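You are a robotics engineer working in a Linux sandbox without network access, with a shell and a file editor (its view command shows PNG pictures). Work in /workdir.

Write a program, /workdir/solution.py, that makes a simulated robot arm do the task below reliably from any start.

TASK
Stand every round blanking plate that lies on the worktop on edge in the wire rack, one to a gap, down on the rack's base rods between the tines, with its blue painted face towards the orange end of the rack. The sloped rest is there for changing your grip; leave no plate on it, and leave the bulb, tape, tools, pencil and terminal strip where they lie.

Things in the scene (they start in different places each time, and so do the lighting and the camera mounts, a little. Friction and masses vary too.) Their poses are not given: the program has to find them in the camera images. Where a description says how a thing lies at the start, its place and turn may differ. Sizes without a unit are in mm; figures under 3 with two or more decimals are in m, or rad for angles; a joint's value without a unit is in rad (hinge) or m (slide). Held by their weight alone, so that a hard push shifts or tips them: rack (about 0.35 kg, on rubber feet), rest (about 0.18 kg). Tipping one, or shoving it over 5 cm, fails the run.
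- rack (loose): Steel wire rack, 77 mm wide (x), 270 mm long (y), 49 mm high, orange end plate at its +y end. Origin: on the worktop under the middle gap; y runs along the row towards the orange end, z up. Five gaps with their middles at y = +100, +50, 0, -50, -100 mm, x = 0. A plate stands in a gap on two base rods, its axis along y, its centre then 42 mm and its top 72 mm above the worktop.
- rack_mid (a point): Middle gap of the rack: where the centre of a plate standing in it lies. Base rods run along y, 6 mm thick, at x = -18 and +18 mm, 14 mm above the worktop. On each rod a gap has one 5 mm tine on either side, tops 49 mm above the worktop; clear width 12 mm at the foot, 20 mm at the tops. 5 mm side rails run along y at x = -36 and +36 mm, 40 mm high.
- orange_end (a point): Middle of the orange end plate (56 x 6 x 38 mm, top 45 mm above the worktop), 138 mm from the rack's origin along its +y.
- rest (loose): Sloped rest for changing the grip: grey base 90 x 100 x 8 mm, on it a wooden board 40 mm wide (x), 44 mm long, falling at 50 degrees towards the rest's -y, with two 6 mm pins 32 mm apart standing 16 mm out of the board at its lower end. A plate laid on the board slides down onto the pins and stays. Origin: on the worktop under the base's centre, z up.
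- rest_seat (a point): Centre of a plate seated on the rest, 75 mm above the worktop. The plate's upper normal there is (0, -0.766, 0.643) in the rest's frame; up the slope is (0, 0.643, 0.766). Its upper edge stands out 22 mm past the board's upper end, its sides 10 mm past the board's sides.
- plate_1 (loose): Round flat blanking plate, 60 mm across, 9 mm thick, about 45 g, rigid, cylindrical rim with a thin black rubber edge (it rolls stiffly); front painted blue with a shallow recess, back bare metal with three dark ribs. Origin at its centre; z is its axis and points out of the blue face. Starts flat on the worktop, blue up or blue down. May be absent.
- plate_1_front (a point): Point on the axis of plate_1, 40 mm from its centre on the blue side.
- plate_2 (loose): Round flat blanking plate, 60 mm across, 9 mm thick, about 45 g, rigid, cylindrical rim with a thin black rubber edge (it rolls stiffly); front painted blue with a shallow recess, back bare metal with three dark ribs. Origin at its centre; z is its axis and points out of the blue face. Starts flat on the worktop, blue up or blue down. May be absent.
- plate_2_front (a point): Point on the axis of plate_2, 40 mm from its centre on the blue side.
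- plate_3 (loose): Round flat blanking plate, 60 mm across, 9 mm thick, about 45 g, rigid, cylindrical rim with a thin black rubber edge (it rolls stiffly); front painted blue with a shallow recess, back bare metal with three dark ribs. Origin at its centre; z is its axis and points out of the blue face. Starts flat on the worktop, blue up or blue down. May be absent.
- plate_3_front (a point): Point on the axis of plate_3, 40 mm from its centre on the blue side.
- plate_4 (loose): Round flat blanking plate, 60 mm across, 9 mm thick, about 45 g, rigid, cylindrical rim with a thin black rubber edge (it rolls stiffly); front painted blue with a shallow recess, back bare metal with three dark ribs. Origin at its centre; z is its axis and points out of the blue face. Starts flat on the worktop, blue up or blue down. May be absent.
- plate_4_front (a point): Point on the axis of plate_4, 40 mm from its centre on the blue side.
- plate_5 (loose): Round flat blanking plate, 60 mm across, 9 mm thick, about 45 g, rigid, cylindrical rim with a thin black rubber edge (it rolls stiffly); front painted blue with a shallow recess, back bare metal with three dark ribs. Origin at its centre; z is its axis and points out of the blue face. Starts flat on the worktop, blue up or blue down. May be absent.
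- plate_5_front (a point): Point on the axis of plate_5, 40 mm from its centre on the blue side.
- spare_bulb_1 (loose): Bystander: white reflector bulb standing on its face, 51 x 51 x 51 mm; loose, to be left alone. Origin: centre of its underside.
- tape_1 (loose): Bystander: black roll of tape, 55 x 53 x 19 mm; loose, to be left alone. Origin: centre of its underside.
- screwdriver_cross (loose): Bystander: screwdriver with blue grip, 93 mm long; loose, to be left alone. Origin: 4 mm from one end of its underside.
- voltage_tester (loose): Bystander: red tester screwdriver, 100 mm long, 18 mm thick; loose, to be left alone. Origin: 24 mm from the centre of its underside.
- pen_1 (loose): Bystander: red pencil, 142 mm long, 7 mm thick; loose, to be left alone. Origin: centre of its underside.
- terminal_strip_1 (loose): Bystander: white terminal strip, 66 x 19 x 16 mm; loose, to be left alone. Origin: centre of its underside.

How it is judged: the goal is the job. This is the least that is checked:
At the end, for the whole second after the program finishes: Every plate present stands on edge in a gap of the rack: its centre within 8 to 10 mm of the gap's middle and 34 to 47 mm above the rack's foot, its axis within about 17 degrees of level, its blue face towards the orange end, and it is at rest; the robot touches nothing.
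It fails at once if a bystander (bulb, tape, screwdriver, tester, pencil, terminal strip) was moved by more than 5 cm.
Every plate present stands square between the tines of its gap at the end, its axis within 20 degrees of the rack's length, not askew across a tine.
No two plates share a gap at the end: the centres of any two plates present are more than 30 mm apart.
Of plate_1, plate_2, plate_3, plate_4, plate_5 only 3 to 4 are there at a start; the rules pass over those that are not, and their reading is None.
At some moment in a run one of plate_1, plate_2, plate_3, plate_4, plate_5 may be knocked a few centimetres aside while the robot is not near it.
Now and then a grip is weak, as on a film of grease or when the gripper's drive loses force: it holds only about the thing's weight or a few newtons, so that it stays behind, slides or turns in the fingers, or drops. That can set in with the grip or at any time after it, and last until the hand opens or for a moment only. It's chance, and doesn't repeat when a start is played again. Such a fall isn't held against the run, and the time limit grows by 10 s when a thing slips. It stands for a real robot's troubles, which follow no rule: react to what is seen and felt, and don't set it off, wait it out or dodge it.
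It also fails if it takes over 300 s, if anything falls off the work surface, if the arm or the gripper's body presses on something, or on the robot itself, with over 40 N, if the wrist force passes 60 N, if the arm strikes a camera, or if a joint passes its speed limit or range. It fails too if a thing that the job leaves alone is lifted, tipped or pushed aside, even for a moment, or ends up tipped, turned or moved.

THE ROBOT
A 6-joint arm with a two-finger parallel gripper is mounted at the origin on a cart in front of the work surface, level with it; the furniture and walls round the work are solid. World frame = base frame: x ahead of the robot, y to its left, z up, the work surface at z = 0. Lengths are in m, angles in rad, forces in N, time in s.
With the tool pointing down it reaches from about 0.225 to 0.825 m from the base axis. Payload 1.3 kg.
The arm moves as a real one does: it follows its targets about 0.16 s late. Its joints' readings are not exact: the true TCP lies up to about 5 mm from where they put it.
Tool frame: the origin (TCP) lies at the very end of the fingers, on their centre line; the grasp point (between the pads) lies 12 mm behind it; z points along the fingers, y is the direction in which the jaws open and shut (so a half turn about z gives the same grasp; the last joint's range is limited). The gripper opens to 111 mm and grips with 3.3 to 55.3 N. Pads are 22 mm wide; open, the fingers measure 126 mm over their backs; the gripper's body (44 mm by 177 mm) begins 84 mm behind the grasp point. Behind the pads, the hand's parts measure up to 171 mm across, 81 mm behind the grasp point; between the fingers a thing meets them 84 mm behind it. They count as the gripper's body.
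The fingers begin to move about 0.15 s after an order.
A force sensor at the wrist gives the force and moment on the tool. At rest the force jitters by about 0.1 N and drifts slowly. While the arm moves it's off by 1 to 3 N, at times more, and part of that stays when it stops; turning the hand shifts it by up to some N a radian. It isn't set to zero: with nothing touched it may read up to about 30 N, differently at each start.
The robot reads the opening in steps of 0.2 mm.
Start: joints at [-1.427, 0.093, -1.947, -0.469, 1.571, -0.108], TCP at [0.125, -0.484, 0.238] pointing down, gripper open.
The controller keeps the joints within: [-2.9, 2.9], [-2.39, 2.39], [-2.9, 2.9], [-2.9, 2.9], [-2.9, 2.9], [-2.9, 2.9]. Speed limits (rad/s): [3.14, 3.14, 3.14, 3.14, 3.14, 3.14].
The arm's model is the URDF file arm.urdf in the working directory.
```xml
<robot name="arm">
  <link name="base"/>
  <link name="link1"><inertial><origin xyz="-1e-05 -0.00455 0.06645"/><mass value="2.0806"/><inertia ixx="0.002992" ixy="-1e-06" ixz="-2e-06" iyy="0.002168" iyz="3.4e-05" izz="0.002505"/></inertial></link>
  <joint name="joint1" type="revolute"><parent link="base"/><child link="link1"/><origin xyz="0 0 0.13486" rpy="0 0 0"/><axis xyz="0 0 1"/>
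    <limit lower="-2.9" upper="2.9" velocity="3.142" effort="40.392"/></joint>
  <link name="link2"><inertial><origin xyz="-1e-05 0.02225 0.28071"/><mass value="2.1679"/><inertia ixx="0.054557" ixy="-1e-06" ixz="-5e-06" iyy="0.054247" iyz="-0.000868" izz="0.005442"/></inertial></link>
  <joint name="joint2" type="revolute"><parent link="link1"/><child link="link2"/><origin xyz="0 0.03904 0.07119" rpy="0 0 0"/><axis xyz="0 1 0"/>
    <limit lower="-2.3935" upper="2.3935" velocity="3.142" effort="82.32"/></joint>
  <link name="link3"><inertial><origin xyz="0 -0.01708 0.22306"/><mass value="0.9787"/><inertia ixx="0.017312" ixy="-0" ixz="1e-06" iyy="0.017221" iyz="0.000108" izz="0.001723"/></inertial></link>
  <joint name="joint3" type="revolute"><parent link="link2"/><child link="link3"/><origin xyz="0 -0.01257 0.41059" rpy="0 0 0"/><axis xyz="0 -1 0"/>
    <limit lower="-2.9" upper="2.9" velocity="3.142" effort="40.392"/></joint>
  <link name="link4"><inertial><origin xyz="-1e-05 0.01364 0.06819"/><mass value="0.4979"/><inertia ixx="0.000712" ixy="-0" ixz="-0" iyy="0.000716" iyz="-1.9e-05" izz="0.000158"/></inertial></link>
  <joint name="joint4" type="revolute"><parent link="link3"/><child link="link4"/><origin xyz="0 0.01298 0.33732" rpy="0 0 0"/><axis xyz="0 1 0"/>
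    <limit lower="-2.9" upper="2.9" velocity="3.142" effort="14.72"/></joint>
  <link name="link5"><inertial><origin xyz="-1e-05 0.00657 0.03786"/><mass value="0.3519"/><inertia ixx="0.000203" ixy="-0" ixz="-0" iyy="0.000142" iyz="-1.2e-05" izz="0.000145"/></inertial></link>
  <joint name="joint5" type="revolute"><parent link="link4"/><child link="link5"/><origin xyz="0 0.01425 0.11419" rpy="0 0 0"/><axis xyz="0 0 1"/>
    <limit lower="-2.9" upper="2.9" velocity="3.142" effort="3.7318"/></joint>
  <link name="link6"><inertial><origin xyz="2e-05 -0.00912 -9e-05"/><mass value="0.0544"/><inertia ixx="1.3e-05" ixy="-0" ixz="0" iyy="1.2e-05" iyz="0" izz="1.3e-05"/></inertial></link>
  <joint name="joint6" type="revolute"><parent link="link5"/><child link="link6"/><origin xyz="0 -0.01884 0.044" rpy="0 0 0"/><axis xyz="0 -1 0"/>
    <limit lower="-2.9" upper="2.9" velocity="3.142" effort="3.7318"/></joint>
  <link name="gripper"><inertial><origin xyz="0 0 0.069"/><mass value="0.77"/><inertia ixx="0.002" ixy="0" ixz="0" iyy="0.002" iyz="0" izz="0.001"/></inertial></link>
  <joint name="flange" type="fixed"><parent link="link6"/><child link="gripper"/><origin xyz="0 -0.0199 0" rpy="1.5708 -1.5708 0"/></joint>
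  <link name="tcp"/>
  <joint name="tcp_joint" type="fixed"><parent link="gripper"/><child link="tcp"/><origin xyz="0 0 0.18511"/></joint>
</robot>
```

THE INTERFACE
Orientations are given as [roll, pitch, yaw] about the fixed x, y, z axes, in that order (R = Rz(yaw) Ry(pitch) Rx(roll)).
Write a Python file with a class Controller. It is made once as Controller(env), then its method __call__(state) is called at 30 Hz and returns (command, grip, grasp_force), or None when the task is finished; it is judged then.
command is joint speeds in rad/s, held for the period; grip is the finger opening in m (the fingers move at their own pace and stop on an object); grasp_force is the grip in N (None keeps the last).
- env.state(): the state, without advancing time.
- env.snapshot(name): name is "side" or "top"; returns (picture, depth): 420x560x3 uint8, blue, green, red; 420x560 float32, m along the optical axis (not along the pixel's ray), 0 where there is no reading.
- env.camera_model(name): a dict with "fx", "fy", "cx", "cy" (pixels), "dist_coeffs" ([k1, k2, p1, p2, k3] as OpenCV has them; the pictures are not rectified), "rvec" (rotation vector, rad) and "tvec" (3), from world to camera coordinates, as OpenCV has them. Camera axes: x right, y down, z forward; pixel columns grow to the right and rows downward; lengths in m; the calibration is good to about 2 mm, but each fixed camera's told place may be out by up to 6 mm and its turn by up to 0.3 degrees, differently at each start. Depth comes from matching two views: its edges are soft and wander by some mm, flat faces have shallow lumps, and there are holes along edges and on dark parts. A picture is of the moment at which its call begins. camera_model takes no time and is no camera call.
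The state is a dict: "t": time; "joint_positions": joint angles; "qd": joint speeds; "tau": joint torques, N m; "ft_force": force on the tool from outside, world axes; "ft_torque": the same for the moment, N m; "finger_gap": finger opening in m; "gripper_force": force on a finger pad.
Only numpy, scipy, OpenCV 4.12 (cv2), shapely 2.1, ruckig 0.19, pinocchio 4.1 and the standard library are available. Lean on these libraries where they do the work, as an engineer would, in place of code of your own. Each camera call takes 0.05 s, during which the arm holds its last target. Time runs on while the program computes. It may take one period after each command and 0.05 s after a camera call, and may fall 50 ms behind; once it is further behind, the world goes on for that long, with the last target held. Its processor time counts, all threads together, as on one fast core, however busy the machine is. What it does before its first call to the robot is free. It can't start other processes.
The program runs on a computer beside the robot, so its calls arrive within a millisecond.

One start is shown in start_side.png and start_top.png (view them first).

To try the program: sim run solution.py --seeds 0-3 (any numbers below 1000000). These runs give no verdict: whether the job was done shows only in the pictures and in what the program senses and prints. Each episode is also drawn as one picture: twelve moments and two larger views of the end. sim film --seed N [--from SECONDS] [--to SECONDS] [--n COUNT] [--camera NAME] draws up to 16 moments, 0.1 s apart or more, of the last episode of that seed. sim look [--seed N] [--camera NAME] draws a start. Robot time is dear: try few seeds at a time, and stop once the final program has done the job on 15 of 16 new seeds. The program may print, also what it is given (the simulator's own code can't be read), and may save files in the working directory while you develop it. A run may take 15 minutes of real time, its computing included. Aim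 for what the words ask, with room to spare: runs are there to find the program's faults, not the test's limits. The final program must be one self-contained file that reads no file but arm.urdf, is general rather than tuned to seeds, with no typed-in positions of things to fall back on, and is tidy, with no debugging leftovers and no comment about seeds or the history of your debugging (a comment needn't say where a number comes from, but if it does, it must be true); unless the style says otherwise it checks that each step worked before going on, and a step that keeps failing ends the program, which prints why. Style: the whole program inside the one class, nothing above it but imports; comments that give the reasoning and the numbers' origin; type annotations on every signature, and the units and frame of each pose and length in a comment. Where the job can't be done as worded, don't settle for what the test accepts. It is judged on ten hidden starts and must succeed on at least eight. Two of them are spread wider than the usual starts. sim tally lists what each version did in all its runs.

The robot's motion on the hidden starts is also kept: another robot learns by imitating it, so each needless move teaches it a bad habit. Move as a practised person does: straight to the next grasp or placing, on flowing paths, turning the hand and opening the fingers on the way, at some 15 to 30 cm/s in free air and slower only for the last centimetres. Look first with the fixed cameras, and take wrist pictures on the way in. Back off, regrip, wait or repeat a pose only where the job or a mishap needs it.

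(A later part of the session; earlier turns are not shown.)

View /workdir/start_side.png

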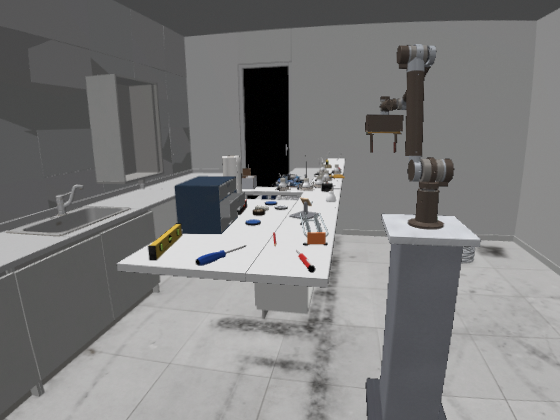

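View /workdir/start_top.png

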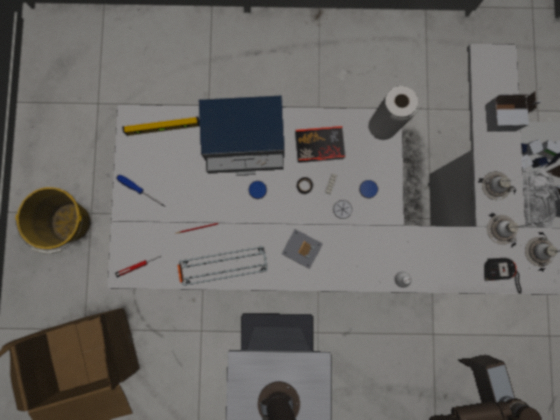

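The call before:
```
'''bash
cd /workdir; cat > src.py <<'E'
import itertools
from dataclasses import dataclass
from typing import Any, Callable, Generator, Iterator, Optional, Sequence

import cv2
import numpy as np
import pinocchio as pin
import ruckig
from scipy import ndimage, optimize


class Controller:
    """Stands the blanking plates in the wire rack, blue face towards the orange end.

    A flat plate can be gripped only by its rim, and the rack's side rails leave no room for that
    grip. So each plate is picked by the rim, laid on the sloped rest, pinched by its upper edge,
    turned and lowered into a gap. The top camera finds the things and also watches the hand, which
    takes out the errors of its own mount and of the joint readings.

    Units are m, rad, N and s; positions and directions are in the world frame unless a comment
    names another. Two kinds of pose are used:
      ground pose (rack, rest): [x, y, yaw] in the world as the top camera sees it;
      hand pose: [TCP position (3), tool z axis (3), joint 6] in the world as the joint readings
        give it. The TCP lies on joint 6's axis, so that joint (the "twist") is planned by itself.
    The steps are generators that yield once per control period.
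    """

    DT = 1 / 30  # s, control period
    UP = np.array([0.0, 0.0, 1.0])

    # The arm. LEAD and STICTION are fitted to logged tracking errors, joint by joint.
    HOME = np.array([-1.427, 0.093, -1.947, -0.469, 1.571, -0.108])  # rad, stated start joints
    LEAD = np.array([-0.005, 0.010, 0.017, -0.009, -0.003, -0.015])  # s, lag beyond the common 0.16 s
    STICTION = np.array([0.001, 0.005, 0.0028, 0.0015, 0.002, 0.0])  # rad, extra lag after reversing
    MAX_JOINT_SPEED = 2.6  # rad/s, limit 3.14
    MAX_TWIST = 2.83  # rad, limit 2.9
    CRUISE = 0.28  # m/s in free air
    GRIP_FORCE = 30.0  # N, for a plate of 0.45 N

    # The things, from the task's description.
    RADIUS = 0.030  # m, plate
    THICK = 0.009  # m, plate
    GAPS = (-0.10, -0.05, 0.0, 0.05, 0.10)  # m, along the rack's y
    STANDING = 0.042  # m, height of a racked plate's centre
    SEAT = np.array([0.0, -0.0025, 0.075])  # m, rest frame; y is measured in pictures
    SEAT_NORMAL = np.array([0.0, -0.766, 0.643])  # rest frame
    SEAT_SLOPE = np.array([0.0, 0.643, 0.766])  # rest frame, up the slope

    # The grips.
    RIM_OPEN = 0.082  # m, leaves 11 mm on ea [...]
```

        if self.held is not None and self.state["finger_gap"] < self.held - 0.003:
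            raise self.Mishap("the plate slipped out of the fingers")

    # ------------------------------------------------------------------ planning

    def _plan_grip(self, plate: Plate) -> Grip:
        """The grip with room for the hand that needs the least turning, now and on to the rest."""
        obstacles = self._obstacles(plate.centre, plate)
        level, slope = self._plane(plate.normal)
        grips = []
        if plate.normal[2] > 0.55:
            grips += [self.Grip(-plate.normal, np.cos(a) * level + np.sin(a) * slope, opening, True)
                      for a in np.linspace(0, 2 * np.pi, 48, endpoint=False) for opening in (self.RIM_OPEN, 0.072)]
        for a, sign, opening in itertools.product(np.linspace(-0.9, 0.9, 7), (1, -1), (0.038, 0.026)):
            out = np.cos(a) * slope + np.sin(a) * level
            if out[2] > 0.45:
                grips.append(self.Grip(-out, sign * plate.normal, opening, False))

        lay = self._twist(self._placed(self.rest, self.SEAT), -self._turned(self.rest, self.SEAT_NORMAL),
                          self._turned(self.rest, np.array([1.0, 0.0, 0.0])))
        lays = [twist for twist in (lay - np.pi, lay, lay + np.pi) if abs(twist) < self.MAX_TWIST]
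        options = []
        q = None
        for grip in grips:
            tip = plate.centre - grip.axis * (-0.003 if grip.by_rim else self.PINCH)
            q = self._ik(tip, grip.axis, q)
            twist = self._twist(tip, grip.axis, grip.jaw, q)
            if abs(twist) > self.MAX_TWIST or np.linalg.norm(self._fk(q)[0] - tip) > 0.001:
                continue
            room = self._room(obstacles, tip, grip)
            turning = 0.5 * abs(twist - self.goal[6]) + min(abs(twist - other) for other in lays)
            if plate.place == "flat":
                cost = turning + 400 * max(0.012 - room, 0) + 2.5 * (grip.opening < self.RIM_OPEN)
            else:
                # Room matters most; then an upright hand, and jaws that close level.
                cost = (0.2 * turning + 600 * max(0.007 - room, 0) + 2 * grip.axis[2] + abs(grip.jaw[2])
                        - 80 * (grip.opening - (2 * self.RADIUS if grip.by_rim else self.THICK)))
            options.append((cost, room, grip))
        if not options:
            raise self.Stuck("a plate lies out of reach")
        _, room, grip = min(options, key=lambda option: option[0])
        self.dbg('grip', grip, round(room, 4))  # DBG
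        return grip

    def _plan_lay(self, seated: Plate, by_rim: bool) -> tuple[np.ndarray, np.ndarray]:
        """Tool z and tool y (world) for laying a plate on the rest. A rim grip has its fingers beside
        the board, and is skewed a little only if the hand's body needs the room."""
        level, slope = self._plane(seated.normal)
        if by_rim:
            ways = [(-seated.normal, sign * (np.cos(skew) * level + np.sin(skew) * slope), abs(skew))
                    for sign in (1, -1) for skew in (0.0, -0.3, 0.3)]
        else:
            ways = [(-slope, sign * seated.normal, 0.0) for sign in (1, -1)]
        tall = self.things[self.things[:, 2] > 0.08]
        options = []
        for axis, jaw, skew in ways:
            twist = self._twist(seated.centre, axis, jaw)
            if abs(twist) < self.MAX_TWIST:
                room = self._room(tall, seated.centre, self.Grip(axis, jaw, self.RIM_OPEN, by_rim))
                cost = abs(twist - self.goal[6]) + 8 * skew + 400 * max(0.015 - room, 0)
                options.append((cost + 0.5 * abs(twist), axis, jaw))
        return min(options, key=lambda option: option[0])[1:]

    def _plan_pinch(self, plate: Plate, twist_now: float) -> tuple[float, np.ndarray, int, float]:
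        """Chooses the pinch and the gap together, so that joint 6 stays in range at both. A plate
        that needs a half turn may leave that range; pinching it a little round its edge helps.
        Returns the cost, the direction from the plate's centre to the fingers (world), the sign of
        tool y along the blue face's normal, and the gap (m along the rack's y)."""
        level, slope = self._plane(plate.normal)
        blue = plate.normal if plate.blue_up else -plate.normal
        orange = self._turned(self.rack, np.array([0.0, 1.0, 0.0]))
        if not self.free:
            raise self.Mishap("no gap is seen to be free")
        # Use the gaps nearest the rest, the farthest of them first: no plate passes over another.
        wanted = self.free[min(len(self.plates), len(self.free) - 1)]
        ends = {gap: self._twist(self._placed(self.rack, np.array([0.0, gap, 0.06])), -self.UP, orange)
                for gap in self.free}
        options = []
        for skew in (0.0, -0.15, 0.15, -0.3, 0.3, -0.42, 0.42):
            out = np.cos(skew) * slope + np.sin(skew) * level
            start = self._twist(plate.centre + self.PINCH * out, -out, blue)
            for sign, gap in itertools.product((1, -1), self.free):
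                first, last = (t if sign > 0 else t - np.copysign(np.pi, t) for t in (start, ends[gap]))
                if max(abs(first), abs(last)) < self.MAX_TWIST:
                    turning = abs(first - twist_now) + abs(last - first) + 0.5 * abs(last)
                    options.append((turning + 8 * abs(skew) + 10 * abs(gap - wanted), out, sign, gap))
        if not options:
            raise self.Stuck("joint 6 cannot turn the blue face towards the orange end")
        self.dbg('pinch', min(options, key=lambda option: option[0]), self.free)  # DBG
        return min(options, key=lambda option: option[0])

    def _obstacles(self, near: np.ndarray, but: Plate) -> np.ndarray:
        """Points (m, world) on everything within 0.22 m of `near`, except the plate `but`."""
        run, rise = np.arange(-0.128, 0.133, 0.005), np.linspace(0, 1, 8)
        rack = [(side * x, y, z) for side in (-1, 1) for x, z in ((0.036, 0.040), (0.018, 0.014)) for y in run]
        rack += [(x, gap + side * (0.0085 + 0.004 * t), 0.014 + 0.033 * t)
                 for x in (-0.018, 0.018) for gap in self.GAPS for side in (-1, 1) for t in rise]
        rack += [(x, y, z) for x in np.linspace(-0.036, 0.036, 13) for y, z in ((0.138, 0.043), (-0.127, 0.040))]
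        rest = [(x, y, 0.006) for x in np.linspace(-0.045, 0.045, 16) for y in np.linspace(-0.05, 0.05, 17)]
        rest += [self.SEAT + (x, 0, 0) + along * self.SEAT_SLOPE - 0.006 * self.SEAT_NORMAL
                 for x in np.linspace(-0.02, 0.02, 7) for along in np.linspace(-0.036, 0.008, 8)]
        rest += [self.SEAT + (x, 0, 0) - 0.029 * self.SEAT_SLOPE + 0.011 * self.SEAT_NORMAL for x in (-0.016, 0.016)]
        discs = [(plate.centre, plate.normal) for plate in self.plates if plate is not but] + self._racked_discs()
        points = np.vstack([self.things, self._placed(self.rack, np.array(rack)), self._placed(self.rest, np.array(rest)),
                            *(self._circles(*disc, (0.02, self.RADIUS)).reshape(-1, 3) for disc in discs)])
        return points[np.linalg.norm((points - near)[:, :2], axis=1) < 0.22]

    def _room(self, obstacles: np.ndarray, tip: np.ndarray, grip: Grip) -> float:
        """Least distance (m, negative inside) from the obstacle points to the hand with its TCP at
        `tip` (m, world), taking in the space that it sweeps coming in and closing."""
        across = np.cross(grip.jaw, grip.axis)
        x, y, z = ((obstacles - tip) @ np.array([across, grip.jaw, grip.axis]).T).T  # m, tool frame
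        shut = (self.RADIUS if grip.by_rim else self.THICK / 2) + 0.002
        fingers = np.max([abs(x) - 0.011, abs(y) - grip.opening / 2 - 0.0075, 3 * (shut - abs(y)), z], axis=0)
        body = np.max([abs(x) - 0.022, abs(y) - 0.089, z + 0.096], axis=0)
        lowest = tip[2] - 0.096 * grip.axis[2] - 0.089 * abs(grip.jaw[2]) - 0.022 * abs(across[2])
        lowest_finger = tip[2] - (grip.opening / 2 + 0.0075) * abs(grip.jaw[2]) - 0.011 * abs(across[2])
        # The fingertips are meant to come right down to the worktop, hence their allowance.
        return min(fingers.min(initial=1.0), body.min(initial=1.0), lowest, 4 * lowest_finger + 0.008)

    # ------------------------------------------------------------------ kinematics

    def _fk(self, q: np.ndarray) -> tuple[np.ndarray, np.ndarray]:
        """The TCP's position (m) and rotation in the world."""
        pin.framesForwardKinematics(self.model, self.data, q)
        frame = self.data.oMf[self.tcp]
        return frame.translation.copy(), frame.rotation.copy()

    def _tcp_read(self) -> np.ndarray:
        """The TCP's position (m, world) by the latest joint readings."""
        return self._fk(self.state["joint_positions"])[0]

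    def _jacobian(self, q: np.ndarray) -> np.ndarray:
        """The TCP's Jacobian (world axes) for joints 1 to 5."""
        return pin.computeFrameJacobian(self.model, self.data, q, self.tcp, pin.LOCAL_WORLD_ALIGNED)[:, :5].copy()

    def _ik(self, position: np.ndarray, axis: np.ndarray, seed: Optional[np.ndarray] = None) -> np.ndarray:
        """Joints that put the TCP at `position` (m) with tool z along `axis`; joint 6 is left alone."""
        q = np.r_[np.arctan2(position[1], position[0]), self.HOME[1:]] if seed is None else seed.copy()
        for _ in range(40):
            at, rotation = self._fk(q)
            miss = np.r_[position - at, axis - rotation[:, 2]]
            if miss @ miss < 1e-12:
                break
            jacobian = self._jacobian(q)
            jacobian[3:] = -pin.skew(rotation[:, 2]) @ jacobian[3:]
            step = np.linalg.solve(jacobian.T @ jacobian + 1e-6 * np.eye(5), jacobian.T @ miss)
            q[:5] += step / max(1.0, np.abs(step).max() / 0.4)
        return q

    def _twist(self, position: np.ndarray, axis: np.ndarray, jaw: np.ndarray,
               seed: Optional[np.ndarray] = None) -> float:
        """The angle of joint 6 (rad, within +-pi) that points tool y along `jaw` there."""
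        rotation = self._fk(np.r_[self._ik(position, axis, seed)[:5], 0.0])[1]
        return float(np.arctan2(-rotation[:, 0] @ jaw, rotation[:, 1] @ jaw))

    def _aim(self, position: np.ndarray, axis: np.ndarray, jaw: np.ndarray) -> np.ndarray:
        """The hand pose that brings the true TCP to a position (m) given as the camera sees it."""
        q = self._ik(position, axis)
        shift = self._along_ray(position) @ self._camera_shift(position) @ self.error[:6]
        shift -= self._jacobian(q)[:3] @ self.error[6:]
        # Plans keep within MAX_TWIST at the grip; the clip covers the poses on the way to it.
        return np.r_[position + shift, axis, np.clip(self._twist(position, axis, jaw, q), -2.88, 2.88)]

    # ------------------------------------------------------------------ self-calibration

    def _camera_shift(self, point: np.ndarray) -> np.ndarray:
        """How the six camera errors move a point (m, world) that is fixed in the camera's frame."""
        return np.c_[np.eye(3), -pin.skew(point - self.eye)]

    def _along_ray(self, point: np.ndarray) -> np.ndarray:
        """Maps a shift of `point` (m, world) to the level shift that looks the same in the picture."""
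        ray = point - self.eye
        return np.eye(3) - np.outer(ray / ray[2], self.UP)

    def _learn(self, rows: np.ndarray, measured: np.ndarray, sigma: float) -> bool:
        """Kalman update from `measured` = `rows` @ error +- `sigma` (m). Refuses beyond 5 sigma."""
        surprise = measured - rows @ self.error
        weight = np.linalg.inv(rows @ self.error_cov @ rows.T + sigma ** 2 * np.eye(len(rows)))
        if surprise @ weight @ surprise > 25:
            return False
        gain = self.error_cov @ rows.T @ weight
        self.error = self.error + gain @ surprise
        self.error_cov = self.error_cov - gain @ rows @ self.error_cov
        return True

    def _sight_hand(self, picture: Picture) -> None:
        """Learns from how far the hand is seen from where the joints put it. Its body is a dark box
        with a pale lid (sizes fitted to pictures), drawn here over the first picture and slid about."""
        q = picture.joints
        body = self._box_pixels(q, 0.0211, 0.0884, (0.1026, 0.185))
        corner = np.floor(body.min(0)) - 8
        width, height = (np.ceil(body.max(0)) + 8 - corner).astype(int)

        def cover(pixels: np.ndarray) -> np.ndarray:
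            """The share of each pixel that the points' hull covers, drawn 8 times finer and blurred."""
            fine = np.zeros((height * 8, width * 8), np.float32)
            hull = cv2.convexHull(np.int32(((pixels - corner + 0.5) * 8 - 0.5) * 16))
            cv2.fillConvexPoly(fine, hull, 1.0, cv2.LINE_8, 4)
            return cv2.GaussianBlur(cv2.resize(fine, (width, height), interpolation=cv2.INTER_AREA), (0, 0), 0.85)

        whole, lid = cover(body), cover(self._box_pixels(q, 0.0199, 0.0844, (0.185,)))
        hidden = np.uint8((cover(self._box_pixels(q, 0.016, 0.07, (0.0, 0.1026))) > 0.02) & (whole < 0.98))
        cv2.polylines(hidden, [np.int32(np.round(self._arm_pixels(q) - corner))], False, 1, 28)
        edges = cv2.dilate(np.uint8((abs(whole - 0.5) < 0.45) | (abs(lid - 0.5) < 0.45)), np.ones((3, 3)))
        v, u = np.nonzero(edges > hidden)
        if len(u) < 200 or body.min() < 6 or (body.max(0) + 6 > picture.grey.shape[::-1]).any():
            return
        shades = np.c_[whole[v, u] - lid[v, u], lid[v, u]]
        best = np.zeros(2)
        for step, count in ((1, 7), (1 / 4, 3), (1 / 16, 3)):
            shifts = best + step * np.array(list(itertools.product(range(-count, count + 1), repeat=2)))
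            us, vs = np.float32(u + corner[0] + shifts[:, :1]), np.float32(v + corner[1] + shifts[:, 1:])
            seen, empty = (cv2.remap(image.grey, us, vs, cv2.INTER_CUBIC) for image in (picture, self.empty))
            hand = seen - (1 - whole[v, u]) * empty
            # The box must be dark and must explain a change, or bare worktop would fit it too.
            fitted = np.minimum(hand @ np.linalg.pinv(shades).T, [0.4 * self.white, 255])
            misfit = np.log1p(((hand - fitted @ shades.T) / 10) ** 2).mean(1)
            misfit /= np.log1p(((seen - empty) / 10) ** 2).mean(1)
            best = shifts[misfit.argmin()]

        position, rotation = self._fk(q)
        lever = -0.165 * rotation[:, 2]  # m, TCP to where most of the seen edges lie
        point = position + lever
        pixels = self._project(point + 0.001 * np.array([[0, 0, 0], [1, 0, 0], [0, 1, 0]]))
        moved = np.linalg.solve((pixels[1:] - pixels[0]).T / 0.001, best)  # m, world x and y
        jacobian = self._jacobian(q)
        rows = self._along_ray(point) @ np.c_[-self._camera_shift(point), jacobian[:3] - pin.skew(lever) @ jacobian[3:]]
        self.dbg('hand', (moved * 1000).round(1), ((moved - rows[:2] @ self.error) * 1000).round(1), round(misfit.min(), 2))  # DBG
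        if misfit.min() < 0.55:
            self._learn(rows[:2], moved, 0.0008)

    def _box_pixels(self, q: np.ndarray, half_x: float, half_y: float, behind: Sequence[float]) -> np.ndarray:
        """Pixels of a box's corners: half sizes and distances behind the TCP in m, tool frame."""
        position, rotation = self._fk(q)
        corners = np.array(list(itertools.product((-half_x, half_x), (-half_y, half_y), behind))) * [1, 1, -1]
        return self._project(position + corners @ rotation.T)

    def _arm_pixels(self, q: np.ndarray) -> np.ndarray:
        """Pixels along the arm's centre line, from the flange to the shoulder."""
        position, rotation = self._fk(q)
        joints = self.data.oMi
        return self._project(np.array([position - 0.19 * rotation[:, 2], position - 0.26 * rotation[:, 2],
                                       joints[5].act(np.array([0.0, 0.0, 0.044])), joints[4].translation,
                                       joints[3].translation, joints[2].translation]))

    def _arm_mask(self, q: np.ndarray) -> np.ndarray:
        """The pixels that arm and hand may cover."""
        mask = np.zeros(self.rays.shape[:2], np.uint8)
        cv2.fillConvexPoly(mask, cv2.convexHull(np.int32(self._box_pixels(q, 0.03, 0.095, (0.06, 0.19)))), 1)
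        cv2.polylines(mask, [np.int32(self._arm_pixels(q))], False, 1, 44)
        return mask > 0

    def _clear_of_arm(self, q: np.ndarray, point: np.ndarray) -> float:
        """How many pixels lie between a point (m, world) and the arm in the picture."""
        v, u = np.nonzero(self._arm_mask(q))
        return np.hypot(*(np.c_[u, v] - self._project(point)).T).min(initial=1000.0)

    # ------------------------------------------------------------------ finding things

    def _survey(self) -> None:
        """The first look: worktop, rack, rest, plates and whatever else is in the way."""
        picture = self._look(4)
        seen = np.nan_to_num(picture.height, nan=-1.0)
        points = self.eye + self.rays * ((seen - self.eye[2]) / self.rays[..., 2])[..., None]
        within = (points[..., 0] > 0.2) & (np.linalg.norm(points[..., :2], axis=2) < 0.95)
        # The worktop is at z = 0, so the plane fitted to it is the depth picture's own error.
        terms = np.dstack([self.rays[..., :2] / self.rays[..., 2:], np.ones(seen.shape)])
        for band in (0.02, 0.007, 0.005):
            worktop = within & (abs(seen - self.depth_bias) < band)
            self.depth_bias = terms @ np.linalg.lstsq(terms[worktop], seen[worktop], rcond=None)[0]
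        picture.height -= self.depth_bias
        points[..., 2] -= self.depth_bias
        self.white = float(np.median(picture.grey[worktop]))

        # The wooden board and the orange end are both raised and warm in hue. Each such patch is
        # tried as either, at every yaw; the board's middle lies some 5 mm to its base's -y.
        hue, saturation, _ = cv2.split(cv2.cvtColor(picture.colour / 255, cv2.COLOR_BGR2HSV))
        labels, _ = ndimage.label(within & (hue > 10) & (hue < 48) & (saturation > 0.33)
                                  & (points[..., 2] > 0.012) & (points[..., 2] < 0.095))
        rest_score, rack_score = self._rest_score(picture), self._rack_score(picture)
        rests, racks = [], []
        for label, area in enumerate(np.bincount(labels.ravel())):
            if not 20 < area < 250:
                continue
            x, y, z = np.median(points[labels == label], axis=0)
            if z > 0.046:
                rests.append(self._best_pose(rest_score, [
                    np.r_[self._placed(np.array([x, y, yaw]), np.array([dx, dy, 0.0]))[:2], yaw]
                    for yaw in np.arange(-np.pi, np.pi, 0.06) for dx in (-0.002, 0.002) for dy in (0.0035, 0.0065)]))
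            if z < 0.052:
                racks.append(self._best_pose(rack_score, [
                    np.array([x + 0.136 * np.sin(yaw), y - 0.136 * np.cos(yaw), yaw])
                    for yaw in np.arange(-np.pi, np.pi, 0.025)]))
        if not rests or not racks:
            raise self.Stuck("the rack or the rest is not to be seen")
        self.rest, self.rest_match = max(rests, key=lambda found: found[1])
        self.rack, self.rack_match = max(racks, key=lambda found: found[1])
        self.dbg('rest', self.rest, self.rest_match, 'rack', self.rack, self.rack_match)  # DBG
        self.plates = self._flat_plates(picture)
        self.dbg('plates', [(p.centre[:2], p.blue_up) for p in self.plates])  # DBG
        self.total = len(self.plates)
        self.racked: list[float] = []
        self.free = list(self.GAPS)
        if not self.plates:
            raise self.Stuck("no plate is to be seen")

        # The same picture with the plates painted out is the background for later ones.
        discs = self._disc_mask([(plate.centre, plate.normal) for plate in self.plates], 3)
        colour = np.float32(cv2.inpaint(np.uint8(picture.colour + 0.5), np.uint8(discs), 3, cv2.INPAINT_NS))
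        heights = cv2.medianBlur(np.float32(np.nan_to_num(picture.height) * ~discs), 3)
        self.empty = self.Picture(colour, colour.mean(2), heights, picture.joints)

        # Bystanders are raised, coloured or dark; the thin ones are taken to be 8 mm high.
        solid = within & ~discs & (points[..., 2] > -0.01) & ~self._arm_mask(picture.joints)
        solid &= (heights > 0.009) | (saturation > 0.3) | (picture.grey < 0.55 * self.white)
        things = np.c_[points[solid][:, :2], np.maximum(heights[solid], 0.008)]
        for pose, half in ((self.rack, (0.046, 0.148)), (self.rest, (0.053, 0.058))):
            things = things[(abs(self._local(pose, things)[:, :2]) > half).any(1)]
        self.things = things

    def _take_stock(self) -> None:
        """Finds every plate afresh: racked, seated, flat, and any that are still missing."""
        picture = self._look(4)
        self.rest = self._refit(self._rest_score(picture), self.rest, self.rest_match)
        self._check_rack(picture)
        self.racked = [gap for gap in self.racked if self._stands_in(picture, gap)]
        seated = self._seated_plate(picture)
        self.plates = self._flat_plates(picture) + ([seated] if seated else [])
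        while len(self.racked) + len(self.plates) < self.total:
            plate = self._fallen_plate(picture)
            if plate is None:
                break
            x, y, z = self._local(self.rack, plate.centre)
            gap = min(self.GAPS, key=lambda middle: abs(middle - y))
            square = abs(plate.normal @ self._turned(self.rack, np.array([0.0, 1.0, 0.0]))) > np.cos(0.28)
            if (square and np.hypot(x, y - gap) < 0.008 and abs(z - self.STANDING) < 0.008
                    and gap not in self.racked and self._shows_blue(gap)):
                self.racked.append(gap)
            else:
                self.plates.append(plate)
        self.dbg('stock', self.racked, self.free, self.plates)  # DBG
        if not self.plates and len(self.racked) < self.total:
            raise self.Stuck(f"{self.total - len(self.racked)} of the {self.total} plates cannot be found")

    def _follow_knocks(self, picture: Picture, target: Plate) -> bool:
        """Updates the plates round `target` from a picture; True if any has moved by over 3 mm."""
        found = self._flat_plates(picture, target.centre)
        known = [plate for plate in self.plates if plate.place == "flat"]
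        apart = np.array([[np.linalg.norm(a.centre - b.centre) for b in found] for a in known])
        moved, target_seen = False, False
        for i, j in zip(*optimize.linear_sum_assignment(np.minimum(apart, 0.1) ** 0.5)):
            if apart[i, j] < 0.1:
                known[i].centre, known[i].blue_up = found[j].centre, found[j].blue_up
                moved |= apart[i, j] > 0.003
                target_seen |= known[i] is target
        self.dbg('relook', 'KNOCK' if moved else '', target_seen, self._clear_of_arm(picture.joints, target.centre).round())  # DBG
        if not target_seen and self._clear_of_arm(picture.joints, target.centre) > 10:
            raise self.Mishap("the plate is no longer where it was")
        return moved

    def _flat_plates(self, picture: Picture, near: Optional[np.ndarray] = None) -> list[Plate]:
        """The plates lying flat on the worktop, all over it or within 0.12 m of `near` (m, world)."""
        low, high = ((0.15, -0.7), (0.87, 0.7)) if near is None else (near[:2] - 0.12, near[:2] + 0.12)
        x, y = np.mgrid[low[0]:high[0]:0.003, low[1]:high[1]:0.003]
        centres = np.dstack([x, y, np.full(x.shape, self.THICK / 2)])
        # Either face is darker at its rubber edge than the worktop just outside.
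        r = 0.003 * np.hypot(*np.mgrid[-14:15, -14:15])
        outside, edge = (np.exp(-((r - radius) / 0.002) ** 2) for radius in (0.035, 0.029))
        ring = cv2.filter2D(np.log(self._sample(picture.grey, centres) + 20), -1,
                            outside / outside.sum() - edge / edge.sum())
        plates: list[Controller.Plate] = []
        for centre in centres[(ring > 0.06) & (ring == ndimage.maximum_filter(ring, 9))]:
            face = self._circles(centre, self.UP, (0.006, 0.012, 0.018, 0.022))
            if not 0.002 < np.median(np.nan_to_num(self._sample(picture.height, face))) < 0.0135:
                continue
            centre, _, _ = self._fit_rim(picture, centre, 0.008)
            centre, radius, roundness = self._fit_rim(picture, centre, 0.005)
            blue, _, red = (np.median(self._sample(picture.colour[..., k], face)) for k in range(3))
            inner, outer = np.median(self._sample(picture.grey, self._circles(centre, self.UP, (0.021, 0.037))), axis=1)
            blue_up = bool(blue > 1.5 * red)
            # In pictures the plates measure 29 to 33 mm in radius, tape and bulb under 28 mm.
            if (roundness > 0.75 and 0.0286 < radius < 0.0338 and outer > 0.6 * self.white
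                    and (blue_up or inner > 0.55 * outer)
                    and all(np.linalg.norm(centre - other.centre) > 0.03 for other in plates)):
                plates.append(self.Plate(centre, self.UP, blue_up, "flat"))
        return plates

    def _fit_rim(self, picture: Picture, centre: np.ndarray, search: float) -> tuple[np.ndarray, float, float]:
        """Fits a level circle to the dark-to-light edge within `search` (m) of a plate's rim.
        Returns its centre (m, world), its radius (m) and the share of it that is seen."""
        radii = self.RADIUS + np.arange(-search - 0.0015, search + 0.0016, 0.0005)
        profile = self._sample(picture.grey, self._circles(centre, self.UP, radii))
        rise = profile[6:] - profile[:-6]
        edge, clear = radii[3:-3][rise.argmax(0)], rise.max(0) > 5
        design = np.c_[self._circles(np.zeros(3), self.UP, (1.0,))[0, :, :2], np.ones(len(edge))]
        weight = clear + 1e-6
        for _ in range(6):
            fit = np.linalg.lstsq(design * weight[:, None], edge * weight, rcond=None)[0]
            miss = edge - design @ fit
            weight = clear / np.hypot(1, miss / 0.0008) + 1e-6
        return centre + np.r_[fit[:2], 0.0], fit[2], float(np.mean(clear & (abs(miss) < 0.0016)))

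    def _seated_plate(self, picture: Picture) -> Optional[Plate]:
        """The plate on the rest, if one lies within 5 mm of the seat."""
        seat, normal = self._placed(self.rest, self.SEAT), self._turned(self.rest, self.SEAT_NORMAL)
        plane = np.array(self._plane(normal))
        judge = self._disc_judge(picture, seat, 15, np.zeros(picture.grey.shape, bool))
        found = optimize.minimize(lambda shift: judge(seat + shift @ plane, normal)[0], np.zeros(2), method="Nelder-Mead",
                                  options=dict(initial_simplex=[[0, 0], [0.003, 0], [0, 0.003]], maxfev=22))
        self.dbg('seated', found.x.round(4), round(found.fun, 2))  # DBG
        if found.fun > -150 or np.linalg.norm(found.x) > 0.005:
            return None
        return self.Plate(seat, normal, judge(seat + found.x @ plane, normal)[1], "seated")

    def _fallen_plate(self, picture: Picture) -> Optional[Plate]:
        """Looks for a plate in any pose where the scene has changed most, known plates apart."""
        known = [(plate.centre, plate.normal) for plate in self.plates] + self._racked_discs()
        ignore = self._disc_mask(known, 2) | self._arm_mask(picture.joints)
        change = np.minimum(abs(picture.colour - self.empty.colour).max(2) / 80, 1) ** 2
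        change += np.clip((np.nan_to_num(picture.height) - self.empty.height) / 0.02, 0, 1) ** 2
        change = cv2.GaussianBlur(change * (~ignore & (abs(self.empty.height - 0.04) < 0.055)), (0, 0), 5)
        for _ in range(3):
            v, u = np.unravel_index(change.argmax(), change.shape)
            cv2.circle(change, (int(u), int(v)), 14, 0, -1)
            ray = self.rays[v, u] / self.rays[v, u, 2]

            def disc(guess: np.ndarray) -> tuple[np.ndarray, np.ndarray]:
                """Centre (m) and normal from: offsets from the ray, height (m), tilt vector (rad)."""
                normal = cv2.Rodrigues(np.r_[guess[3:], 0.0])[0][:, 2]
                lowest = self.RADIUS * np.hypot(*normal[:2]) + self.THICK / 2 * abs(normal[2])
                centre = self.eye + ray * (max(guess[2], lowest) - self.eye[2]) + np.r_[guess[:2], 0.0]
                return centre, normal * np.copysign(1, normal[2])

            judge = self._disc_judge(picture, self.eye - ray * self.eye[2], 19, ignore)
            found = optimize.differential_evolution(
                lambda guess: judge(*disc(guess))[0], [(-0.025, 0.025)] * 2 + [(0.0, 0.1)] + [(-1.7, 1.7)] * 2,
                popsize=12, maxiter=45, tol=0.003, polish=False, rng=0)
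            centre, normal = disc(found.x)
            self.dbg('fallen', (u, v), centre, normal, round(found.fun), found.nfev)  # DBG
            if found.fun < -100:
                blue_up = judge(centre, normal)[1]
                if centre[2] < 0.0075:
                    return self.Plate(np.r_[centre[:2], self.THICK / 2], self.UP, blue_up, "astray")
                return self.Plate(centre, normal, blue_up, "astray")
        return None

    def _disc_judge(self, picture: Picture, point: np.ndarray, half: int,
                    ignore: np.ndarray) -> Callable[[np.ndarray, np.ndarray], tuple[float, bool]]:
        """Makes a function that draws a plate (centre in m and normal, world) over the background,
        within `half` pixels of `point`. It gives how much the misfit to the picture's colour and
        depth changes (the lower the better), and whether the face seen is blue."""
        u, v = np.int32(np.clip(self._project(point), half, np.array(picture.grey.shape[::-1]) - half))
        window = np.s_[v - half:v + half, u - half:u + half]
        colour, height, use = picture.colour[window], picture.height[window], ~ignore[window]
        back_colour, back_height = self.empty.colour[window], self.empty.height[window]
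        rays = cv2.resize(self.rays[window], None, fx=2, fy=2)
        behind = cv2.resize(back_height, None, fx=2, fy=2) - 0.015
        squares = (rays ** 2).sum(2)

        def misfit(drawn_colour: np.ndarray, drawn_height: np.ndarray) -> float:
            """Scaled by the usual errors: 14 grey levels, 7 mm."""
            return float((np.log1p(((drawn_colour - colour) ** 2).mean(2) / 14 ** 2)
                          + np.log1p(np.nan_to_num((drawn_height - height) / 0.007) ** 2))[use].sum())

        def judge(centre: np.ndarray, normal: np.ndarray) -> tuple[float, bool]:
            # A ray hits the plate where it is both between the faces and inside the rim.
            origin = self.eye - centre
            axial, rate = origin @ normal, rays @ normal + 1e-9
            to_face, past_face = (-axial / rate + sign * self.THICK / 2 / abs(rate) for sign in (-1, 1))
            a = squares - rate ** 2 + 1e-12
            nearest = (axial * rate - rays @ origin) / a
            chord = nearest ** 2 - (origin @ origin - axial ** 2 - self.RADIUS ** 2) / a
            half_chord = np.sqrt(np.maximum(chord, 0))
            entry = np.maximum(to_face, nearest - half_chord)
            z = self.eye[2] + entry * rays[..., 2]
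            hit = (entry < np.minimum(past_face, nearest + half_chord)) & (z > behind)
            # The outer 1 mm of each face is black rubber, like the rim.
            on_face = hit & ((to_face - nearest) ** 2 < chord - 2 * self.RADIUS * 0.001 / a)
            layers = cv2.resize(np.float32(np.dstack([hit, on_face, np.where(hit, z, 0)])), (2 * half, 2 * half),
                                interpolation=cv2.INTER_AREA)
            cover, face, lift = cv2.split(cv2.GaussianBlur(layers, (0, 0), 0.85))
            paint = (face ** 4).ravel() @ colour.reshape(-1, 3) / ((face ** 4).sum() + 1e-6)
            drawn = (1 - cover)[..., None] * back_colour + face[..., None] * paint + (cover - face)[..., None] * 20
            return misfit(drawn, lift + (1 - cover) * back_height) - without, bool(paint[0] > 1.5 * paint[2])

        without = misfit(back_colour, back_height)
        return judge

    def _check_rack(self, picture: Picture) -> None:
        """Follows the rack if it has shifted, and notes the gaps with nothing in or over them."""
        self.rack = self._refit(self._rack_score(picture), self.rack, self.rack_match)
        between_tines = np.array([(x, y, 0.05) for x in (-0.006, 0.0, 0.006) for y in np.linspace(-0.012, 0.012, 9)])
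        self.free = []
        for gap in self.GAPS:
            heights = self._sample(picture.height, self._placed(self.rack, between_tines + (0, gap, 0)))
            if gap not in self.racked and np.mean(heights > 0.025) < 0.15:
                self.free.append(gap)

    def _stands_in(self, picture: Picture, gap: float) -> bool:
        """Whether a black upper edge runs square across the gap, up to 9 mm off its middle for lean."""
        arc = np.array([(self.RADIUS * np.sin(a), gap, self.STANDING + self.RADIUS * np.cos(a))
                        for a in np.linspace(-0.9, 0.9, 11)])
        for lean in np.linspace(-0.009, 0.009, 10):
            edge = self._placed(self.rack, arc + (0, lean, 0))
            if (self._sample(picture.grey, edge).max() < 0.4 * self.white
                    and np.median(np.nan_to_num(self._sample(picture.height, edge), nan=0.06)) > 0.045):
                return True
        return False

    def _shows_blue(self, gap: float) -> bool:
        """Whether the side camera sees that the plate in a gap has its blue face to the orange end."""
        colour, depth = self.env.snapshot("side")
        eye, rays = self._rays(self.env.camera_model("side"))
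        x, y, z = self._local(self.rack, (eye + rays * depth[..., None])[colour[..., 0] > 1.5 * colour[..., 2] + 10]).T
        count = np.sum((abs(x) < 0.035) & (abs(y - gap) < 0.018) & (z > 0.04) & (z < 0.085))
        self.dbg('blue', gap, count)  # DBG
        return bool(self._local(self.rack, eye)[1] > 0.3 and count > 15)

    def _racked_discs(self) -> list[tuple[np.ndarray, np.ndarray]]:
        """Centre (m) and normal of each racked plate, world."""
        normal = self._turned(self.rack, np.array([0.0, 1.0, 0.0]))
        return [(self._placed(self.rack, np.array([0.0, gap, self.STANDING])), normal) for gap in self.racked]

    def _disc_mask(self, discs: list[tuple[np.ndarray, np.ndarray]], margin: int) -> np.ndarray:
        """The pixels within `margin` of these plates (centre in m and normal, world)."""
        mask = np.zeros(self.rays.shape[:2], np.uint8)
        for centre, normal in discs:
            rims = np.array([self._circles(centre + side * self.THICK / 2 * normal, normal, (self.RADIUS,))
                             for side in (-1, 1)])
            cv2.fillConvexPoly(mask, cv2.convexHull(np.int32(self._project(rims).reshape(-1, 2) + 0.5)), 1)
        return ndimage.binary_dilation(mask, iterations=margin)

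    def _rack_score(self, picture: Picture) -> Callable[[np.ndarray], float]:
        """Scores a ground pose by dark lines on rails, rods and tines, and orange on the end plate."""
        dark = np.minimum(cv2.morphologyEx(picture.grey, cv2.MORPH_BLACKHAT, np.ones((7, 7))), 90)
        orange = np.maximum(picture.colour[..., 2] - picture.colour[..., 0], 0)
        # m, rack frame
        wires = np.array([(side * x, y, z) for side in (-1, 1) for x, z in ((0.036, 0.040), (0.018, 0.014))
                          for y in np.linspace(-0.11, 0.11, 23)]
                         + [(x, gap + side * y, z) for x in (-0.018, 0.018) for gap in self.GAPS for side in (-1, 1)
                            for y, z in ((0.0095, 0.024), (0.0115, 0.040))])
        end = np.array([(x, 0.138, 0.040) for x in np.linspace(-0.026, 0.026, 12)])
        return lambda pose: (self._sample(dark, self._placed(pose, wires)).mean()
                             + 0.15 * self._sample(orange, self._placed(pose, end)).mean())

    def _rest_score(self, picture: Picture) -> Callable[[np.ndarray], float]:
        """Scores a ground pose by the contrast across the outline of the rest's base."""
        along = np.linspace(-0.9, 0.9, 16)
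        # m, rest frame: 2 mm inside and 2 mm outside the outline
        pairs = np.array([[(side * (0.045 + d), t * 0.050, 0.006) for side in (-1, 1) for t in along]
                          + [(t * 0.045, side * (0.050 + d), 0.006) for side in (-1, 1) for t in along]
                          for d in (-0.002, 0.002)])
        return lambda pose: np.sqrt(abs(np.diff(self._sample(picture.grey, self._placed(pose, pairs)), axis=0))).mean()

    @staticmethod
    def _best_pose(score: Callable[[np.ndarray], float], guesses: list[np.ndarray]) -> tuple[np.ndarray, float]:
        """Refines the best of the guessed ground poses; returns it and its score."""
        start = max(guesses, key=score)
        simplex = np.vstack([start, start + np.diag([0.002, 0.002, 0.02])])
        found = optimize.minimize(lambda pose: -score(pose), start, method="Nelder-Mead",
                                  options=dict(initial_simplex=simplex, xatol=2e-4, fatol=1.0, maxfev=120))
        return found.x, -found.fun

    def _refit(self, score: Callable[[np.ndarray], float], pose: np.ndarray, first_match: float) -> np.ndarray:
        """The ground pose of a thing that may have been nudged; the old one if it is too much hidden."""
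        guesses = [pose]
        if score(pose) < 0.7 * first_match:
            steps = np.linspace(-1, 1, 7)
            guesses += [pose + np.multiply(step, (0.012, 0.012, 0.1)) for step in itertools.product(steps, repeat=3)]
        new, match = self._best_pose(score, guesses)
        self.dbg('refit', (new - pose).round(4), round(match / first_match, 2), len(guesses))  # DBG
        return new if match > 0.8 * first_match else pose

    # ------------------------------------------------------------------ pictures and frames

    def _look(self, frames: int = 1) -> Picture:
        """A top camera picture, averaged over several frames against the depth's 4 mm of noise."""
        joints = np.array(self.env.state()["joint_positions"])
        colours, depths = map(np.float32, zip(*(self.env.snapshot("top") for _ in range(frames))))
        colour = colours.mean(0)
        depth = depths.sum(0) / np.maximum((depths > 0).sum(0), 1)
        height = np.where(depth > 0, self.eye[2] + self.rays[..., 2] * depth - self.depth_bias, np.nan)
        return self.Picture(colour, cv2.transform(colour, np.full((1, 3), 1 / 3)), height, joints)

    @staticmethod
    def _lens(camera: dict) -> tuple[np.ndarray, np.ndarray]:
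        """OpenCV's camera matrix and distortion."""
        matrix = np.array([[camera["fx"], 0, camera["cx"]], [0, camera["fy"], camera["cy"]], [0, 0, 1.0]])
        return matrix, np.array(camera["dist_coeffs"], float)

    def _rays(self, camera: dict) -> tuple[np.ndarray, np.ndarray]:
        """A camera's place (m, world) and each pixel's ray (world, per m of depth)."""
        rotation = cv2.Rodrigues(np.array(camera["rvec"], float))[0]
        pixels = np.dstack(np.meshgrid(np.arange(560.0), np.arange(420.0)))
        flat = cv2.undistortPoints(pixels.reshape(-1, 1, 2), *self._lens(camera)).reshape(pixels.shape)
        return -rotation.T @ camera["tvec"], np.dstack([flat, np.ones(flat.shape[:2])]) @ rotation

    def _project(self, points: np.ndarray) -> np.ndarray:
        """Top camera pixels (column, row) of points (m, world)."""
        pixels, _ = cv2.projectPoints(points.reshape(-1, 3), self.camera["rvec"], self.camera["tvec"],
                                      *self._lens(self.camera))
        return pixels.reshape(*points.shape[:-1], 2)

    def _sample(self, image: np.ndarray, points: np.ndarray) -> np.ndarray:
        """A top camera image's values at points (m, world)."""
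        pixels = self._project(points)
        return ndimage.map_coordinates(image, [pixels[..., 1], pixels[..., 0]], order=1, mode="nearest")

    def _plane(self, normal: np.ndarray) -> tuple[np.ndarray, np.ndarray]:
        """The level and the uphill direction in the plane with this normal (world)."""
        level = self._unit(np.cross(self.UP, normal)) if normal[2] < 0.99999 else np.array([1.0, 0.0, 0.0])
        return level, np.cross(normal, level)

    def _circles(self, centre: np.ndarray, normal: np.ndarray, radii: Sequence[float]) -> np.ndarray:
        """36 points (m, world) on each circle of the given radii (m) about an axis."""
        level, slope = self._plane(normal)
        angles = np.linspace(0, 2 * np.pi, 36, endpoint=False)[:, None]
        return centre + np.multiply.outer(radii, np.cos(angles) * level + np.sin(angles) * slope)

    @staticmethod
    def _turned(pose: np.ndarray, local: np.ndarray) -> np.ndarray:
        """Directions in a ground pose's frame, in the world."""
        c, s = np.cos(pose[2]), np.sin(pose[2])
        return local @ np.array([[c, s, 0], [-s, c, 0], [0, 0, 1]])

    def _placed(self, pose: np.ndarray, local: np.ndarray) -> np.ndarray:
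        """Points (m) in a ground pose's frame, in the world."""
        return self._turned(pose, local) + [pose[0], pose[1], 0]

    def _local(self, pose: np.ndarray, points: np.ndarray) -> np.ndarray:
        """World points (m) in a ground pose's frame."""
        return self._turned(-pose, points - [pose[0], pose[1], 0])

    @staticmethod
    def _unit(vector: np.ndarray) -> np.ndarray:
        return vector / np.linalg.norm(vector)
E
cat > build.sh <<'E'
grep -v '# DBG$' src.py | cat -s | python3 -c "
import sys;s=sys.stdin.read();print(s.replace('\n\nclass Controller','\n\n\nclass Controller'),end='')" > solution.py
cat src.py devtail.py > dev.py
E
python3 - <<'E'
s=open('off.py').read().replace('from solution','from src')
a=s.index("if __name__");b=s.index("def replay")
s=s[:a]+'''def pic(c,st,frames):
    e=c.env;c.env=Env(dict(state=st,top=(frames*4)[:4]));p=c._look(len(frames));c.env=e;return p
def replay(i):
    import gzip
    try: d=pickle.load(open(f'data/r{i}.pkl','rb'))
    except Exception: d=pickle.load(gzip.open(f'data/r{i}.pkl','rb'))
    pics=[p for p in d['pics'] if p[1]=='top'];side=[p[3] for p in d['pics'] if p[1]=='side']
    c=Controller(Env(dict(state=pics[0][2],top=[p[3] for p in pics[:4]],top_cam=d['top_cam'],side_cam=d['side_cam'],side=side[-1:]*4)));c._survey()
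    d['top']=pics
    return d,c,[(t,st['t'],pic(c,st,[f])) for t,n,st,f in pics[4:]]
'''
open('off.py','w').write(s)
E
cat > v.py <<'E'
from off import *
for i in (0,2,3,6):
    d,c,P=replay(i);print('==',i,c.total,len(c.things));c.dbg=lambda *a:print('    ',*a)
    t=time.time();c._plan_grip(c.plates[0]);print('plan',time.time()-t)
    t=time.time();c._clear_of_arm(c.q,c.plates[0].centre);print('clear',time.time()-t)
    for k,(tag,tt,p) in enumerate(P):
        t=time.time()
        if tag=='_look/_lay/_job' and 'release' in P[k-1][0]: s=c._seated_plate(p);print(tt,s and s.blue_up,time.time()-t)
        if 'release/_lay' in tag: c._check_rack(p);print(c.free,time.time()-t)
        if 'release/_stand' in tag: c.rest=c._refit(c._rest_score(p),c.rest,c.rest_match)
    p=pic(c,d['top'][-1][2],[x[3] for x in d['top'][-4:]])
    print([c._stands_in(p,g) for g in c.GAPS],[c._shows_blue(g) for g in c.GAPS],c._seated_plate(p))
    c.plates=[]
    for _ in range(4):
        t=time.time();f=c._fallen_plate(p)
        if f: c.plates.append(f);print(c._local(c.rack,f.centre),c._turned(-c.rack,f.normal),time.time()-t)
E
python3 v.py
```

```text
== 0 3 13161
     grip Controller.Grip(axis=array([-0., -0., -1.]), jaw=array([-0.7934, -0.6088, -0.    ]), opening=0.082, by_rim=True) 0.014
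plan 0.02498149871826172
clear 0.00170135498046875
     refit [-0.     -0.      0.0001] 1.04 1
[-0.1, -0.05, 0.0, 0.05, 0.1] 0.018071889877319336
     seated [ 0.0006 -0.0024] -1265.59
9.1333 True 0.013608694076538086
     refit [-0.0024 -0.001  -0.0108] 1.01 1
     refit [-0.     -0.0001  0.0001] 1.03 1
[-0.1, -0.05, 0.05, 0.1] 0.012109041213989258
     seated [ 0.0007 -0.0016] -846.75
23.8167 False 0.011464595794677734
     refit [-0.0027 -0.0011  0.0015] 1.01 1
     refit [-0.     -0.0003  0.0002] 1.03 1
[-0.1, 0.05, 0.1] 0.020748376846313477
     seated [-0.0003 -0.0023] -1305.36
37.8333 True 0.014234304428100586
     refit [-0.0026 -0.0012 -0.0047] 0.98 1
     blue -0.1 42
     blue -0.05 48
     blue 0.0 88
     blue 0.05 0
     blue 0.1 0
     seated [ 0.0053 -0.015 ] 625.38
[True, True, True, False, False] [True, True, True, False, False] None
     fallen (np.int64(238), np.int64(419)) [-0.0112  0.1266  0.0991] [-0.8345  0.121   0.5376] -659 2460
[-0.424  -0.3254  0.0991] [-0.8389 -0.0849  0.5376] 1.7218663692474365
     fallen (np.int64(171), np.int64(242)) [0.4783 0.3401 0.0389] [0.2553 0.966  0.0417] -945 2040
[-0.0008  0.0005  0.0389] [0.0135 0.999  0.0417] 1.4980180263519287
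     fallen (np.int64(310), np.int64(419)) [-0.0267 -0.0662  0.0993] [0.3354 0.9172 0.215 ] -323 2760
[-0.3922 -0.5162  0.0993] [0.1029 0.9712 0.215 ] 2.122400999069214
     fallen (np.int64(187), np.int64(246)) [0.4665 0.2916 0.0389] [0.2409 0.9696 0.043 ] -818 2640
[-0.0004 -0.0494  0.0389] [-0.0014  0.9991  0.043 ] 2.0914053916931152
== 2 3 12737
     grip Controller.Grip(axis=array([-0., -0., -1.]), jaw=array([-1.,  0.,  0.]), opening=0.082, by_rim=True) 0.014
plan 0.017945289611816406
clear 0.0013117790222167969
     refit [ 0.     -0.      0.0002] 1.04 1
[-0.1, -0.05, 0.0, 0.05, 0.1] 0.01586437225341797
     seated [ 0.0009 -0.0031] -1150.2
8.3667 True 0.010401248931884766
     refit [-0.0015  0.0013 -0.0053] 1.01 1
     refit [ 0.     -0.      0.0003] 1.06 1
[-0.1, -0.05, 0.05, 0.1] 0.014714717864990234
     seated [ 0.    -0.003] -780.81
23.8833 False 0.009711980819702148
     refit [-0.002   0.0007  0.0098] 1.01 1
     refit [0. 0. 0.] 1.07 1
[-0.1, 0.05, 0.1] 0.013728141784667969
     seated [ 0.0004 -0.0024] -1010.08
38.8 True 0.01018071174621582
     refit [-0.0018  0.0006 -0.0055] 1.01 1
     blue -0.1 27
     blue -0.05 39
     blue 0.0 67
     blue 0.05 0
     blue 0.1 0
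     seated [ 0.0127 -0.1249] 0.0
[True, True, True, False, False] [True, True, True, False, False] None
     fallen (np.int64(205), np.int64(219)) [0.5411 0.2293 0.0374] [0.1871 0.9821 0.0198] -750 2040
[0.     0.0003 0.0374] [-0.0165  0.9997  0.0198] 1.4228997230529785
     fallen (np.int64(221), np.int64(221)) [0.5318 0.1835 0.0372] [0.2274 0.9399 0.2547] -669 2220
[ 0.0003 -0.0465  0.0372] [0.0315 0.9665 0.2547] 1.580824613571167
     fallen (np.int64(237), np.int64(225)) [0.5205 0.1308 0.0356] [-0.212  -0.9773  0.0032] -690 2340
[-0.0001 -0.1003  0.0356] [-0.0089 -1.      0.0032] 1.530827283859253
     fallen (np.int64(248), np.int64(419)) [-0.0412  0.1021  0.0926] [0.4394 0.8977 0.0336] -77 2760
     fallen (np.int64(296), np.int64(206)) [ 0.5663 -0.0643  0.0069] [-0.0713  0.0387  0.9967] -44 2760
     fallen (np.int64(491), np.int64(409)) [-0.0462 -0.6116  0.072 ] [-0.5546  0.8312  0.0385] -89 2760
== 3 3 12823
     grip Controller.Grip(axis=array([-0., -0., -1.]), jaw=array([-1.,  0.,  0.]), opening=0.082, by_rim=True) 0.014
plan 0.01571345329284668
clear 0.001535654067993164
     refit [ 0.     -0.     -0.0001] 1.04 1
[-0.1, -0.05, 0.0, 0.05, 0.1] 0.0160214900970459
     seated [ 0.0013 -0.0016] -1295.99
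8.9333 True 0.008962869644165039
     refit [-0.0021 -0.0003 -0.0006] 1.02 1
     refit [-0.     -0.      0.0003] 1.02 1
[-0.1, -0.05, 0.05, 0.1] 0.017290115356445312
     seated [ 0.0024 -0.0013] -967.37
24.85 False 0.009724617004394531
     refit [-0.002  -0.0005 -0.0144] 1.0 1
     refit [-0.     -0.      0.0001] 1.04 1
[-0.1, 0.05, 0.1] 0.014513254165649414
     seated [ 0.0008 -0.0006] -1338.68
39.8333 True 0.011104583740234375
     refit [-0.0022 -0.0018 -0.0141] 1.01 1
     blue -0.1 29
     blue -0.05 43
     blue 0.0 103
     blue 0.05 0
     blue 0.1 0
     seated [ 0.0053 -0.0135] 757.5
[True, True, True, False, False] [True, True, True, False, False] None
     fallen (np.int64(187), np.int64(246)) [0.4619 0.2834 0.0362] [0.0938 0.995  0.035 ] -729 1920
[ 0.0003 -0.049   0.0362] [-0.0163  0.9993  0.035 ] 1.4316160678863525
     fallen (np.int64(170), np.int64(245)) [0.4677 0.3341 0.0341] [0.1353 0.9894 0.0529] -856 1860
[0.0005 0.002  0.0341] [0.0255 0.9983 0.0529] 1.3128011226654053
     fallen (np.int64(203), np.int64(248)) [0.4561 0.2299 0.0381] [-0.0911 -0.9939  0.062 ] -679 2760
[ 0.0004 -0.1028  0.0381] [ 0.0189 -0.9979  0.062 ] 1.9315478801727295
     fallen (np.int64(326), np.int64(400)) [ 0.0349 -0.1275  0.0995] [-0.3615 -0.8824  0.3011] -151 2760
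[-0.3789 -0.5044  0.0995] [-0.2622 -0.9169  0.3011] 1.977914571762085
== 6 4 12878
     grip Controller.Grip(axis=array([-0., -0., -1.]), jaw=array([-0.866, -0.5  , -0.   ]), opening=0.082, by_rim=True) 0.014
plan 0.01851820945739746
clear 0.0015444755554199219
     refit [-0.0001 -0.      0.0007] 1.04 1
[-0.1, -0.05, 0.0, 0.05, 0.1] 0.01571369171142578
     seated [ 0.0002 -0.0026] -639.53
8.6083 False 0.012072563171386719
     refit [-0.0005 -0.     -0.0229] 1.01 1
     refit [ 0.     -0.     -0.0002] 1.0 1
[-0.1, -0.05, 0.0, 0.1] 0.013166427612304688
     seated [ 0.0021 -0.0015] -910.73
23.8917 False 0.012395620346069336
     refit [-0.0003  0.0002  0.0062] 1.02 1
     blue -0.1 0
     blue -0.05 0
     blue 0.0 47
     blue 0.05 145
     blue 0.1 0
     seated [ 0.055  -0.1433] 0.0
[False, False, True, True, False] [False, False, True, True, False] None
     fallen (np.int64(150), np.int64(233)) [0.4714 0.3864 0.0411] [0.0631 0.9978 0.018 ] -874 2100
[0.0011 0.0504 0.0411] [0.0032 0.9998 0.018 ] 1.4705040454864502
     fallen (np.int64(362), np.int64(179)) [ 0.6643 -0.2747  0.0051] [ 0.0131 -0.0171  0.9998] -1192 2100
[ 0.2333 -0.598   0.0045] [0. 0. 1.] 1.3855013847351074
     fallen (np.int64(299), np.int64(245)) [ 0.4497 -0.0754  0.0053] [-0.0123  0.0256  0.9996] -1195 2220
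[ 0.0071 -0.4119  0.0045] [0. 0. 1.] 1.4813473224639893
     fallen (np.int64(166), np.int64(235)) [0.4671 0.3361 0.0405] [0.0908 0.9945 0.053 ] -815 1800
[-0.0002 -0.0001  0.0405] [0.0311 0.9981 0.053 ] 1.2838289737701416
```

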